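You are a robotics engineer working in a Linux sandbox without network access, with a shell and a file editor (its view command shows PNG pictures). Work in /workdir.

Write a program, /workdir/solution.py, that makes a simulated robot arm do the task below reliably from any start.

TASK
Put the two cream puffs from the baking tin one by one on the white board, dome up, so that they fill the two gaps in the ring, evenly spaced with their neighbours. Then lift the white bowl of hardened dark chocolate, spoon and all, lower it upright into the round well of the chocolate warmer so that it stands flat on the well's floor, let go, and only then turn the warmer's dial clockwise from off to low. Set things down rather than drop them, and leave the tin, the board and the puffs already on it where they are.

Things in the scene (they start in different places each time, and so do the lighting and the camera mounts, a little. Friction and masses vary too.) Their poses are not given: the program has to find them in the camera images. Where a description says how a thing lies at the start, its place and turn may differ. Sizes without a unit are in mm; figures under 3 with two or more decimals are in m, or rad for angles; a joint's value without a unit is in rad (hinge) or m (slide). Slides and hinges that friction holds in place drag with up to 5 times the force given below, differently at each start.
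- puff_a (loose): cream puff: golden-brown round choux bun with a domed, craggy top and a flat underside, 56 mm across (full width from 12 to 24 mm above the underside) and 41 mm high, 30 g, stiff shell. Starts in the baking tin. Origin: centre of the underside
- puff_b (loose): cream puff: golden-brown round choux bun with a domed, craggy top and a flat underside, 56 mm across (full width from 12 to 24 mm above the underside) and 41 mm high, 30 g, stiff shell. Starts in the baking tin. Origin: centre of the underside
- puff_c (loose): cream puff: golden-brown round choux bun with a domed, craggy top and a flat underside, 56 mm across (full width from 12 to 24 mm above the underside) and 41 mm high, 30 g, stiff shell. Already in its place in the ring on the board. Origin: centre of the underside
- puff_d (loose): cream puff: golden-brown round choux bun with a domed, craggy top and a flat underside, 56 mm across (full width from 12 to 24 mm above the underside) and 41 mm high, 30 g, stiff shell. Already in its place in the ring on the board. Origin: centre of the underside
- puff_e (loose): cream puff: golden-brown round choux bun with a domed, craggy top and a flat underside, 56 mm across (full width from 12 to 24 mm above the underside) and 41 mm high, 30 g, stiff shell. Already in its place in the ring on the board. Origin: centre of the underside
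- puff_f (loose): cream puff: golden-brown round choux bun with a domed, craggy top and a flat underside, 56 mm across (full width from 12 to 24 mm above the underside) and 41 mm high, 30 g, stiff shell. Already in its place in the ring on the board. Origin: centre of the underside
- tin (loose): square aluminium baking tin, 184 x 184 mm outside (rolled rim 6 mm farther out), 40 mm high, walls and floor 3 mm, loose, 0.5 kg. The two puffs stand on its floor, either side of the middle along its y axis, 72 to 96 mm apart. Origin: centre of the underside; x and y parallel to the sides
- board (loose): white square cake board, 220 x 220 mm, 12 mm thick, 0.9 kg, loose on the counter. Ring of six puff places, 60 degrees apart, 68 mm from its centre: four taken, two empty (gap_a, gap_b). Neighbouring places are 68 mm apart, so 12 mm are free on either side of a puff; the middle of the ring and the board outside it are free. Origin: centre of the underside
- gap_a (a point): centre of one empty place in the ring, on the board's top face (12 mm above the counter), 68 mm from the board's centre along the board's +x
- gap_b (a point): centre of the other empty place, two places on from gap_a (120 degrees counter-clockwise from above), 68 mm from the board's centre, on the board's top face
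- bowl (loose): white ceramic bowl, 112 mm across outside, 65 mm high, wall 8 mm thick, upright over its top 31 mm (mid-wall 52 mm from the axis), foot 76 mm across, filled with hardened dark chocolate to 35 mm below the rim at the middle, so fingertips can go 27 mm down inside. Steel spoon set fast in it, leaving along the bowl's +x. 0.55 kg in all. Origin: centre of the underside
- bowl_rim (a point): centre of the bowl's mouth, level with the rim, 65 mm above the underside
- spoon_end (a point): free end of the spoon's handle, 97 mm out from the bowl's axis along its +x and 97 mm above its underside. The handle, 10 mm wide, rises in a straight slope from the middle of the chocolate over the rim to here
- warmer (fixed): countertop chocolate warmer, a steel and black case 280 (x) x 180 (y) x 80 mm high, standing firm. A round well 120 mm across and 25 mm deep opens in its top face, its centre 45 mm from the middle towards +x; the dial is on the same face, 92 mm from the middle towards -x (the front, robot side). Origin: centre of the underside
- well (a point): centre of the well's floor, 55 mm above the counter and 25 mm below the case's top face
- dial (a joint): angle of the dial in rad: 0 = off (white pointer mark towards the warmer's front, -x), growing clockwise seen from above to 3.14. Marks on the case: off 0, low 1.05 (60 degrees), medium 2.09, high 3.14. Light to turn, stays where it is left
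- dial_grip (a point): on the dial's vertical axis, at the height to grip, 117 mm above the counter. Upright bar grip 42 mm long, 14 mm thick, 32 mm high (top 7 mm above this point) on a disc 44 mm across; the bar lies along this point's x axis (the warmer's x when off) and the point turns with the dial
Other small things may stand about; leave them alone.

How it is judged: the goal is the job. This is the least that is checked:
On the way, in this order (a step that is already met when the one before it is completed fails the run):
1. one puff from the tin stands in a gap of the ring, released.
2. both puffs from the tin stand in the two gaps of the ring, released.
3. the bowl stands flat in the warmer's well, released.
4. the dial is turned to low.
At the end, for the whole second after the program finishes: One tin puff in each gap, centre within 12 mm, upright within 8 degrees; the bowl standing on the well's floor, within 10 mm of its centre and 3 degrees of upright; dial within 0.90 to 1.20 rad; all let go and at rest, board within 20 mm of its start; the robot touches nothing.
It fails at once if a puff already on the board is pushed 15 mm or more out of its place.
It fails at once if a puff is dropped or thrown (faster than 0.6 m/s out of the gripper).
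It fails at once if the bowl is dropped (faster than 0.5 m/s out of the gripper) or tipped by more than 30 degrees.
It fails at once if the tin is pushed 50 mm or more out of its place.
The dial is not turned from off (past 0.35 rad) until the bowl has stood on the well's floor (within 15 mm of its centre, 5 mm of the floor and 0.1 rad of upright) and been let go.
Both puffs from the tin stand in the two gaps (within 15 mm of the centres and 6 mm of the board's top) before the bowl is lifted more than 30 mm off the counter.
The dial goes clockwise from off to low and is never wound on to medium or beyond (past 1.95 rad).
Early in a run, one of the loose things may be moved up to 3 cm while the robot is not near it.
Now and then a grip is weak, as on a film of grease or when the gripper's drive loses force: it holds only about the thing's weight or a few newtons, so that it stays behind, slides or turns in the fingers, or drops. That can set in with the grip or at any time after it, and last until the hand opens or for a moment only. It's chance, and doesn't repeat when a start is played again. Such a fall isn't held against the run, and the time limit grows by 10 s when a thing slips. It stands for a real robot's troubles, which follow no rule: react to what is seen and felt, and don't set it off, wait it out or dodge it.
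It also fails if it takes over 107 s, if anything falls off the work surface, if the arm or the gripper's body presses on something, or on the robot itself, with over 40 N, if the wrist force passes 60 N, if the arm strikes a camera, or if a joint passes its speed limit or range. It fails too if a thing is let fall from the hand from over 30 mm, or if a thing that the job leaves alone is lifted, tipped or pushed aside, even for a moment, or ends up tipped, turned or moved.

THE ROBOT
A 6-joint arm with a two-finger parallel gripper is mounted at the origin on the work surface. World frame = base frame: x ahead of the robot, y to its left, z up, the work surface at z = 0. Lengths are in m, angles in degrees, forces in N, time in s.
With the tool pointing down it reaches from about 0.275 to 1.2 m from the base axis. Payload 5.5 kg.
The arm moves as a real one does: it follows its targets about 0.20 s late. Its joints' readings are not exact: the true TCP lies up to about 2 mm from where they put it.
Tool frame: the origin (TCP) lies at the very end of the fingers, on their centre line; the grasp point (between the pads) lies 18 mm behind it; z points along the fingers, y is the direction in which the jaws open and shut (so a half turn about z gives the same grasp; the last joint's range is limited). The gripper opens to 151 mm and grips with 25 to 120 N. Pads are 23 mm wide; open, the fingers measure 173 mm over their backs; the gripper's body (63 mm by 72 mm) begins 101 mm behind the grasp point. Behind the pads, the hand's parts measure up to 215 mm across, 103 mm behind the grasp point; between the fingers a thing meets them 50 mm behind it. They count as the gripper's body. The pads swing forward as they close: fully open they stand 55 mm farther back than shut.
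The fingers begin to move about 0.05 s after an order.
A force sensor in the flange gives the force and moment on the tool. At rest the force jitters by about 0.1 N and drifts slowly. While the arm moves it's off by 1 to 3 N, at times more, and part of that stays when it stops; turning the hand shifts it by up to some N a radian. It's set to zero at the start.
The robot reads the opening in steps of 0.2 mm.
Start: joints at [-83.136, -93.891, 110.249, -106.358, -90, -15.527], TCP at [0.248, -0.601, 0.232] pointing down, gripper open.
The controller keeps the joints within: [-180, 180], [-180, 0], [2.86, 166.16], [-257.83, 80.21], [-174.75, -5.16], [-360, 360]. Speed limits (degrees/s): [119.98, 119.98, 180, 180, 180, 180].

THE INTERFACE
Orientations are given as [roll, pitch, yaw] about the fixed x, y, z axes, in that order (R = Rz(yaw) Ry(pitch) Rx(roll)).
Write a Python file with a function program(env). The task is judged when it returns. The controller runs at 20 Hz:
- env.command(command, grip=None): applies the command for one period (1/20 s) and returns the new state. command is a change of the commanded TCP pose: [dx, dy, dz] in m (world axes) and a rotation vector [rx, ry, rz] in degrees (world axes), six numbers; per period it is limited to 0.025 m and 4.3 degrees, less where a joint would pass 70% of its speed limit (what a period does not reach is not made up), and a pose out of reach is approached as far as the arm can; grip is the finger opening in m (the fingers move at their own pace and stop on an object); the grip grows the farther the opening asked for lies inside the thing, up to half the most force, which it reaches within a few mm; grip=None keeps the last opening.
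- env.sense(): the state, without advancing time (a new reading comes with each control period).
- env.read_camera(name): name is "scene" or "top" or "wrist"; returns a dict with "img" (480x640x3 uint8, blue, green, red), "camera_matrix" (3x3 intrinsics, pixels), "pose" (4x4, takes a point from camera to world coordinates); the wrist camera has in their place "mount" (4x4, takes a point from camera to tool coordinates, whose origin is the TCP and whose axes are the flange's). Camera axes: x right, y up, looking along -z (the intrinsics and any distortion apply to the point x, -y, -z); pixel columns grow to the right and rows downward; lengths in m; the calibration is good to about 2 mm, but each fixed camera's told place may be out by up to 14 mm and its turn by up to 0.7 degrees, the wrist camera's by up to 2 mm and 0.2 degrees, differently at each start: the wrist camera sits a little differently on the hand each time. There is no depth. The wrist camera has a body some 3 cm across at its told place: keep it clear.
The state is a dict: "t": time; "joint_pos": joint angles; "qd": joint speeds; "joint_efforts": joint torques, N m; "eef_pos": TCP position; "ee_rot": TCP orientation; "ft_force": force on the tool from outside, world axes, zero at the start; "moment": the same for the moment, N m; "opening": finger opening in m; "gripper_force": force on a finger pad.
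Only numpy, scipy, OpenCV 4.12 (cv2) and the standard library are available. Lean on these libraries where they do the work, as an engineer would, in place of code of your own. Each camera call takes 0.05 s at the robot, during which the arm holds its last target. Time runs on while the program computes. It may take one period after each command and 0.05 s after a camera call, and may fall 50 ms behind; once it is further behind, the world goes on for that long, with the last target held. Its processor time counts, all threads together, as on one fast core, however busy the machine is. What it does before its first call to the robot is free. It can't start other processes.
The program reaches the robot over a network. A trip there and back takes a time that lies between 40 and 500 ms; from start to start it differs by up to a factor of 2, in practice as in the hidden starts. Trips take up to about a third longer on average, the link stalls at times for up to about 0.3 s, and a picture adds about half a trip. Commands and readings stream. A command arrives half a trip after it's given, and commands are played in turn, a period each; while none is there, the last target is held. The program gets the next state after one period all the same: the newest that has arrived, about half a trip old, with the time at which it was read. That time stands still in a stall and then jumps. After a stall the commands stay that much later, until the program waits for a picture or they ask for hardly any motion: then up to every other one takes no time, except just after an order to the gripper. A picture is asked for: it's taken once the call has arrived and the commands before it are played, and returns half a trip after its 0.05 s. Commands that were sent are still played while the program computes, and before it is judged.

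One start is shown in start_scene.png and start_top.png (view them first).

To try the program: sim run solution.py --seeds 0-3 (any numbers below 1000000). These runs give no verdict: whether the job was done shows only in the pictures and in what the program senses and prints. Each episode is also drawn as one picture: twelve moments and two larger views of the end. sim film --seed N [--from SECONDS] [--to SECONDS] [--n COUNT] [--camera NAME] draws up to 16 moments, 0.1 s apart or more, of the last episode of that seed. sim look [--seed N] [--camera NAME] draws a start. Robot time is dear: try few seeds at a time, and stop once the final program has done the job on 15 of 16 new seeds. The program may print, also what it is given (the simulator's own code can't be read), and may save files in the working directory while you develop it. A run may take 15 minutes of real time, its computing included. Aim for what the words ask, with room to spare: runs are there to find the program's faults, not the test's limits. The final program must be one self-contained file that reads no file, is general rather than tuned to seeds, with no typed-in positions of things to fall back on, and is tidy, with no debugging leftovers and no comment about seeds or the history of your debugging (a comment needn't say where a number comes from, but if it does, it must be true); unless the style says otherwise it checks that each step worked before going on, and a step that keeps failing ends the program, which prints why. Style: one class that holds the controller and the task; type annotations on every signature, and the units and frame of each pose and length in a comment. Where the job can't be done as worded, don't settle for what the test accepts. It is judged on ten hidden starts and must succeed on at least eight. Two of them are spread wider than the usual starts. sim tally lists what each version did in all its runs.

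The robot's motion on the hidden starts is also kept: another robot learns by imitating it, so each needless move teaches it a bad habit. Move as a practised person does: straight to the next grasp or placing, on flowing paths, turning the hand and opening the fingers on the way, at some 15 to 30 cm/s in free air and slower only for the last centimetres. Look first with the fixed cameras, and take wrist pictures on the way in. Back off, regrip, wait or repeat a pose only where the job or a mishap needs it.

```bash
cd /workdir; ls -la; sim --help; python3 -c "import sys;print(sys.version)"; nproc
```

View /workdir/start_scene.png

View /workdir/start_top.png

```text
total 812
drwxr-xr-x  3 agent agent   4096 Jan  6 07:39 .
drwxr-xr-x 23 root  root    4096 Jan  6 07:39 ..
drwxr-xr-x  2 agent agent   4096 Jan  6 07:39 pics
-rw-r--r--  1 agent agent 445966 Jan  1  1970 start_scene.png
-rw-r--r--  1 agent agent 371473 Jan  1  1970 start_top.png
usage: sim [-h] {run,look,film,tally} ...

positional arguments:
  {run,look,film,tally}

options:
  -h, --help            show this help message and exit
3.13.15 (main, Aug  5 2026, 12:25:43) [GCC 15.3.0]
4
```

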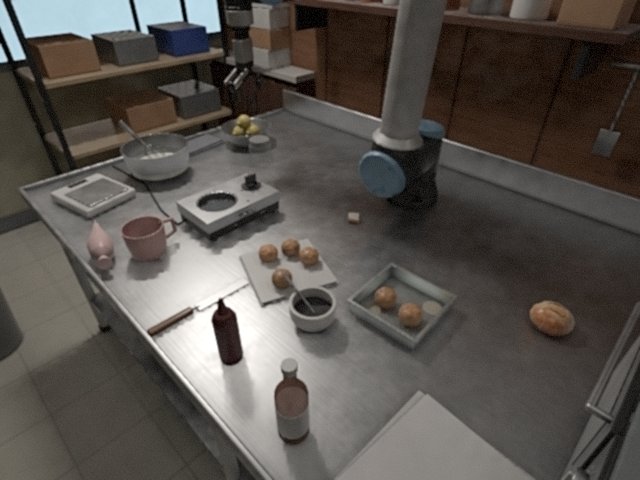

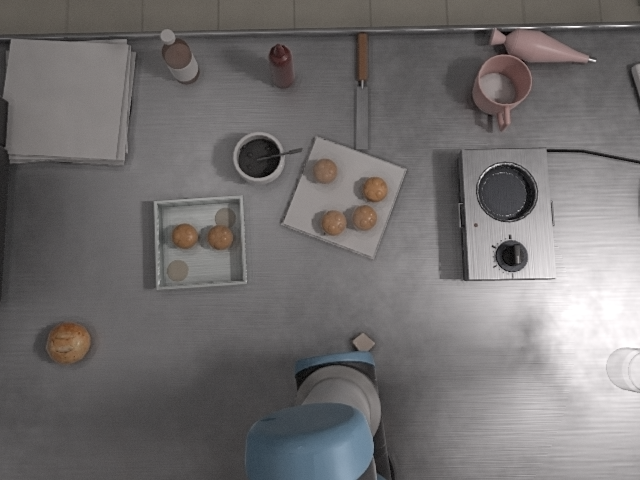

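```bash
cd /workdir; for c in run look film tally; do sim $c --help; done; ls pics; sim tally
```

```text
usage: sim run [-h] [--seeds SEEDS] [--film] program

positional arguments:
  program

options:
  -h, --help     show this help message and exit
  --seeds SEEDS
  --film
usage: sim look [-h] [--seed SEED] [--camera CAMERA]

options:
  -h, --help       show this help message and exit
  --seed SEED
  --camera CAMERA
usage: sim film [-h] [--seed SEED] [--from START] [--to STOP] [--n N]
                [--camera CAMERA]

options:
  -h, --help       show this help message and exit
  --seed SEED
  --from START
  --to STOP
  --n N
  --camera CAMERA
usage: sim tally [-h] [program]

positional arguments:
  program

options:
  -h, --help  show this help message and exit
no runs yet
```

```bash
cd /workdir; for s in 1 2 3 4 5 6; do sim look --seed $s --camera top; done; sim look --seed 1 --camera wrist; sim look --seed 1; ls -la pics
```

```text
picture: /workdir/pics/look_1.png
picture: /workdir/pics/look_2.png
picture: /workdir/pics/look_3.png
picture: /workdir/pics/look_4.png
picture: /workdir/pics/look_5.png
picture: /workdir/pics/look_6.png
picture: /workdir/pics/look_7.png
picture: /workdir/pics/look_8.png
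total 3004
drwxr-xr-x 2 agent agent   4096 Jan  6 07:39 .
drwxr-xr-x 3 agent agent   4096 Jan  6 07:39 ..
-rw-r--r-- 1 agent agent 365811 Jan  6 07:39 look_1.png
-rw-r--r-- 1 agent agent 368145 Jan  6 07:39 look_2.png
-rw-r--r-- 1 agent agent 376149 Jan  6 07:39 look_3.png
-rw-r--r-- 1 agent agent 366435 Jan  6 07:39 look_4.png
-rw-r--r-- 1 agent agent 377780 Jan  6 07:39 look_5.png
-rw-r--r-- 1 agent agent 368859 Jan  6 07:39 look_6.png
-rw-r--r-- 1 agent agent 402543 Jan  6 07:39 look_7.png
-rw-r--r-- 1 agent agent 423009 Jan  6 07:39 look_8.png
```

```bash
cd /workdir; python3 -c "
import cv2,numpy as np
I=[cv2.imread(f'pics/look_{i}.png') for i in range(1,9)]
print([i.shape for i in I])
cv2.imwrite('m.png',np.vstack([np.hstack(I[0:2]),np.hstack(I[2:4]),np.hstack(I[4:6]),np.hstack(I[6:8])]))"
```

View /workdir/m.png

```text
[(480, 640, 3), (480, 640, 3), (480, 640, 3), (480, 640, 3), (480, 640, 3), (480, 640, 3), (480, 640, 3), (480, 640, 3)]
```

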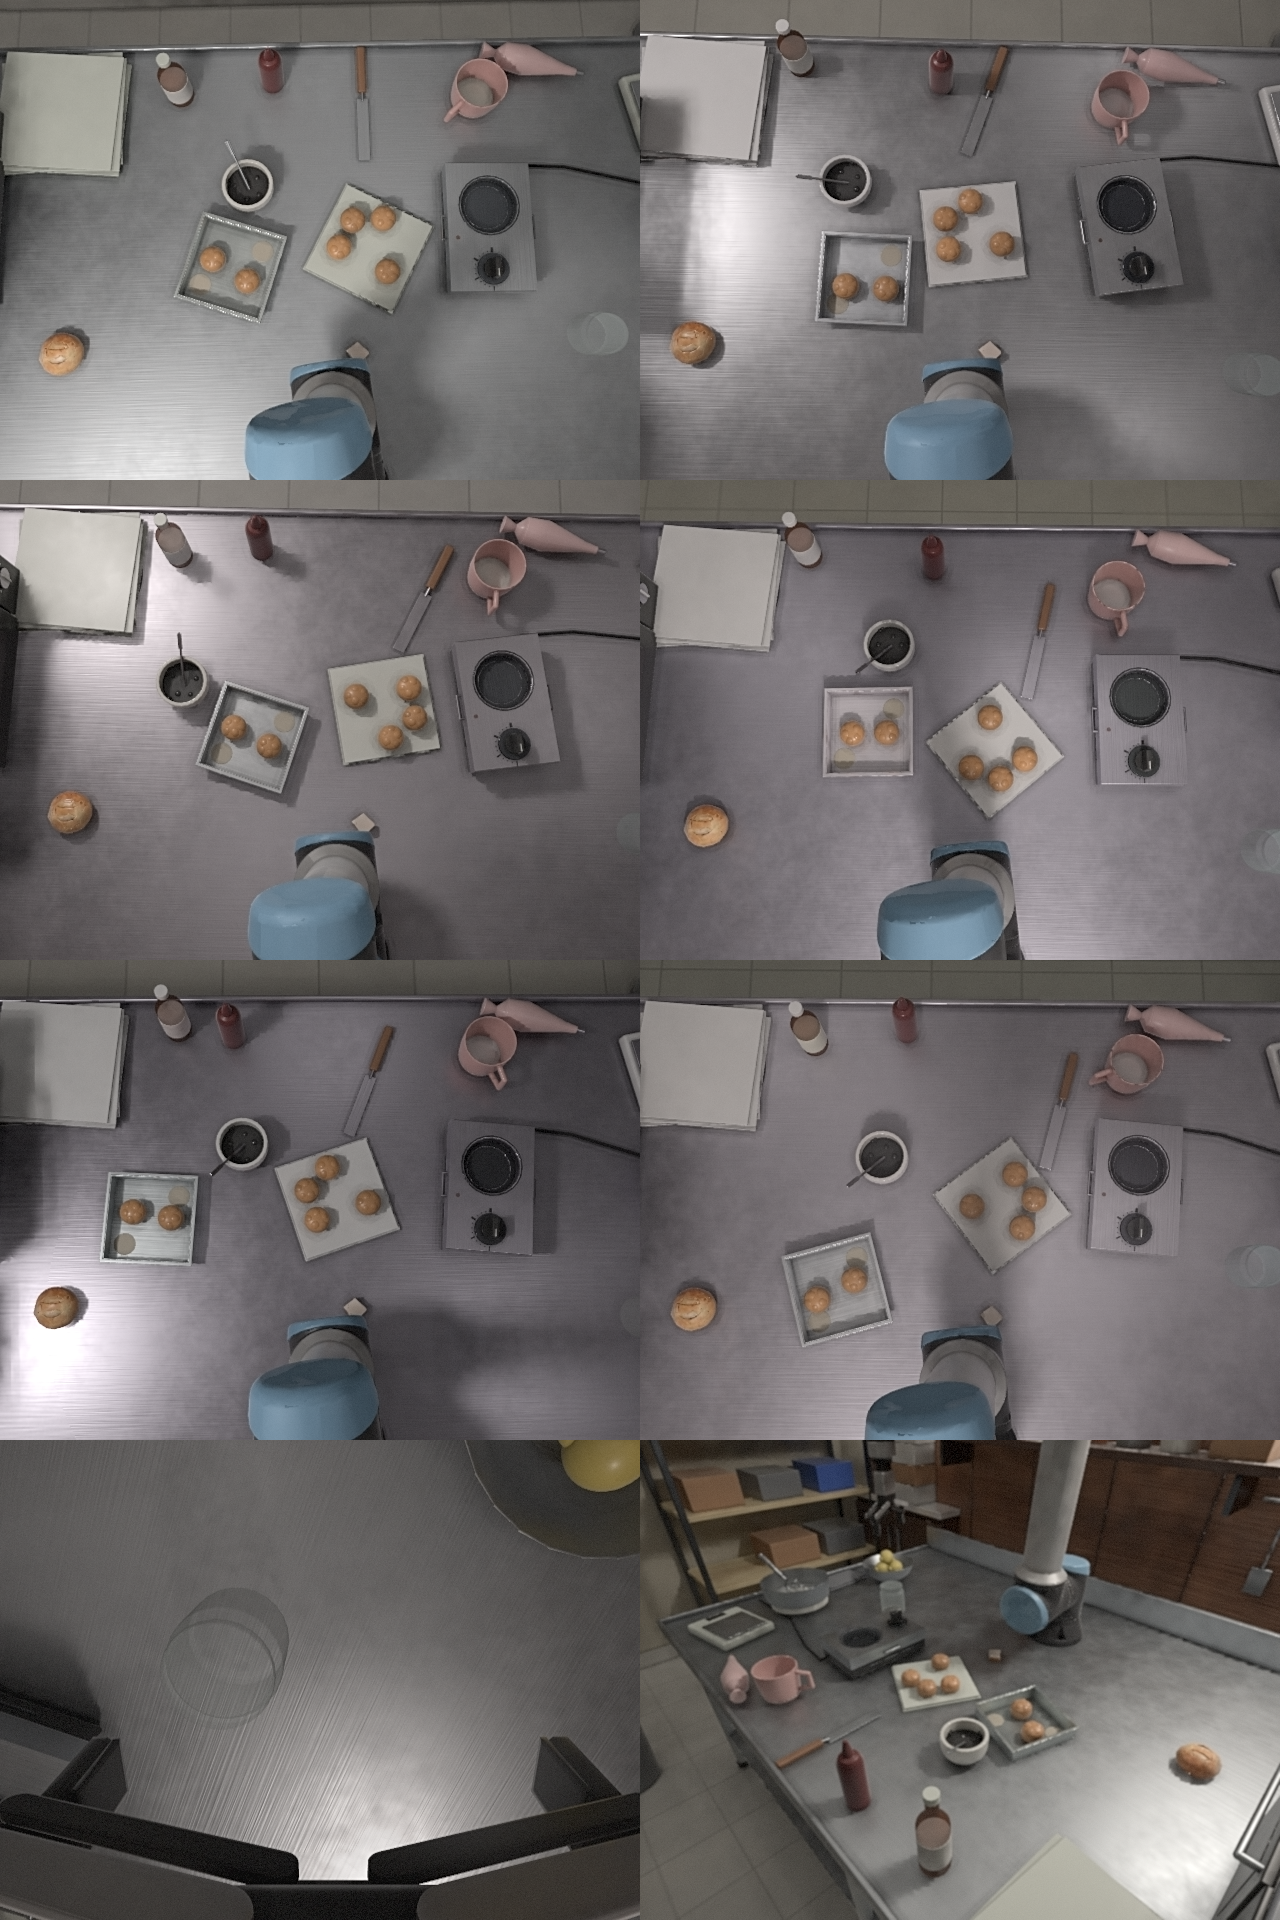

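```bash
cd /workdir; mkdir -p data; cat > probe0.py <<'E'
import pickle,time,os,numpy as np
def program(env):
    np.set_printoptions(precision=4,suppress=True)
    s=env.sense(); print(s)
    d={}
    for n in ("top","scene","wrist"):
        d[n]=env.read_camera(n); print(n,env.sense()['t'],{k:v for k,v in d[n].items() if k!='img'})
    pickle.dump(d,open(f"data/p0_{time.time_ns()}.pkl","wb"))
    print([round(env.command([0]*6)['t'],3) for i in range(8)])
E
sim run probe0.py --seeds 0-1; ls data
```

```text
seed 0: ran (3.18 s)
  peaks (forces smoothed over 0.04 s; joint_speed as a share of its limit): {'wrist_N': 0.04, 'joint_speed': 0.0}
  printed:
    {'t': 0.0, 'joint_pos': array([ -83.1364,  -93.8907,  110.249 , -106.3581,  -90.0002,  -15.5278]), 'qd': array([ 0.0161, -0.0336, -0.0945, -0.0198, -0.0993,  0.0308]), 'joint_efforts': array([  0.0204, -40.511 , -47.1573,  -4.5404,  -0.0077,   0.0098]), 'eef_pos': array([ 0.2476, -0.601 ,  0.232 ]), 'ee_rot': array([179.9998,   0.0003, -67.6086]), 'ft_force': array([0., 0., 0.]), 'moment': array([-0.0001, -0.0009,  0.0005]), 'gripper_force': 0.0, 'opening': 0.15088000000000001}
    top 0.2667 {'camera_matrix': array([[639.5985,   0.    , 311.295 ],
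           [  0.    , 639.5985, 218.7377],
           [  0.    ,   0.    ,   1.    ]]), 'pose': array([[-0.013 ,  0.9834, -0.1809,  0.3189],
           [-0.9999, -0.0127,  0.0029,  0.0528],
           [ 0.0006,  0.181 ,  0.9835,  1.3986],
           [ 0.    ,  0.    ,  0.    ,  1.    ]])}
    scene 0.775 {'camera_matrix': array([[402.4402,   0.    , 319.376 ],
           [  0.    , 402.4402, 245.4687],
           [  0.    ,   0.    ,   1.    ]]), 'pose': array([[-0.7347, -0.4052,  0.544 ,  1.121 ],
           [ 0.6782, -0.4556,  0.5766,  0.6859],
           [ 0.0142,  0.7926,  0.6096,  0.7448],
           [ 0.    ,  0.    ,  0.    ,  1.    ]])}
    wrist 1.175 {'camera_matrix': array([[521.7863,   0.    , 324.5761],
           [  0.    , 521.7863, 237.15  ],
           [  0.    ,   0.    ,   1.    ]]), 'mount': array([[-0.0011,  0.934 ,  0.3572,  0.0974],
           [ 1.    ,  0.0013, -0.0003, -0.0014],
           [-0.0007,  0.3572, -0.934 , -0.2225],
           [ 0.    ,  0.    ,  0.    ,  1.    ]])}
    [1.208, 1.258, 1.367, 1.408, 1.458, 1.517, 1.567, 1.6]
seed 1: ran (3.15 s)
  peaks (forces smoothed over 0.04 s; joint_speed as a share of its limit): {'wrist_N': 0.04, 'joint_speed': 0.0}
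  printed:
    {'t': 0.0, 'joint_pos': array([ -83.1361,  -93.8905,  110.2486, -106.3583,  -90.0001,  -15.527 ]), 'qd': array([-0.0259, -0.004 , -0.0855,  0.003 ,  0.0176,  0.0838]), 'joint_efforts': array([  0.0257, -40.5433, -47.1451,  -4.5368,   0.0195,   0.0229]), 'eef_pos': array([ 0.2476, -0.601 ,  0.232 ]), 'ee_rot': array([179.9998,  -0.0002, -67.6091]), 'ft_force': array([0., 0., 0.]), 'moment': array([0.0101, 0.0067, 0.0038]), 'gripper_force': 0.0, 'opening': 0.15088000000000001}
    top 0.3167 {'camera_matrix': array([[639.5985,   0.    , 311.295 ],
           [  0.    , 639.5985, 218.7377],
           [  0.    ,   0.    ,   1.    ]]), 'pose': array([[-0.0196,  0.9819, -0.1886,  0.2915],
           [-0.9998, -0.0212, -0.0066,  0.0664],
           [-0.0104,  0.1884,  0.982 ,  1.4133],
           [ 0.    ,  0.    ,  0.    ,  1.    ]])}
    scene 0.7083 {'camera_matrix': array([[402.4402,   0.    , 319.376 ],
           [  0.    , 402.4402, 245.4687],
           [  0.    ,   0.    ,   1.    ]]), 'pose': array([[-0.7194, -0.4134,  0.5581,  1.1272],
           [ 0.6945, -0.4374,  0.5713,  0.6668],
           [ 0.0079,  0.7986,  0.6018,  0.6987],
           [ 0.    ,  0.    ,  0.    ,  1.    ]])}
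    wrist 1.125 {'camera_matrix': array([[521.7863,   0.    , 324.5761],
           [  0.    , 521.7863, 237.15  ],
           [  0.    ,   0.    ,   1.    ]]), 'mount': array([[-0.0011,  0.934 ,  0.3572,  0.0974],
           [ 1.    ,  0.0013, -0.0003, -0.0014],
           [-0.0007,  0.3572, -0.934 , -0.2225],
           [ 0.    ,  0.    ,  0.    ,  1.    ]])}
    [1.15, 1.2, 1.325, 1.367, 1.417, 1.467, 1.525, 1.533]
seed 0 drawn, picture: /workdir/pics/film_2_0.png
seed 1 drawn, picture: /workdir/pics/film_2_1.png
2 run
p0_1799221254925928708.pkl
p0_1799221255747496342.pkl
```

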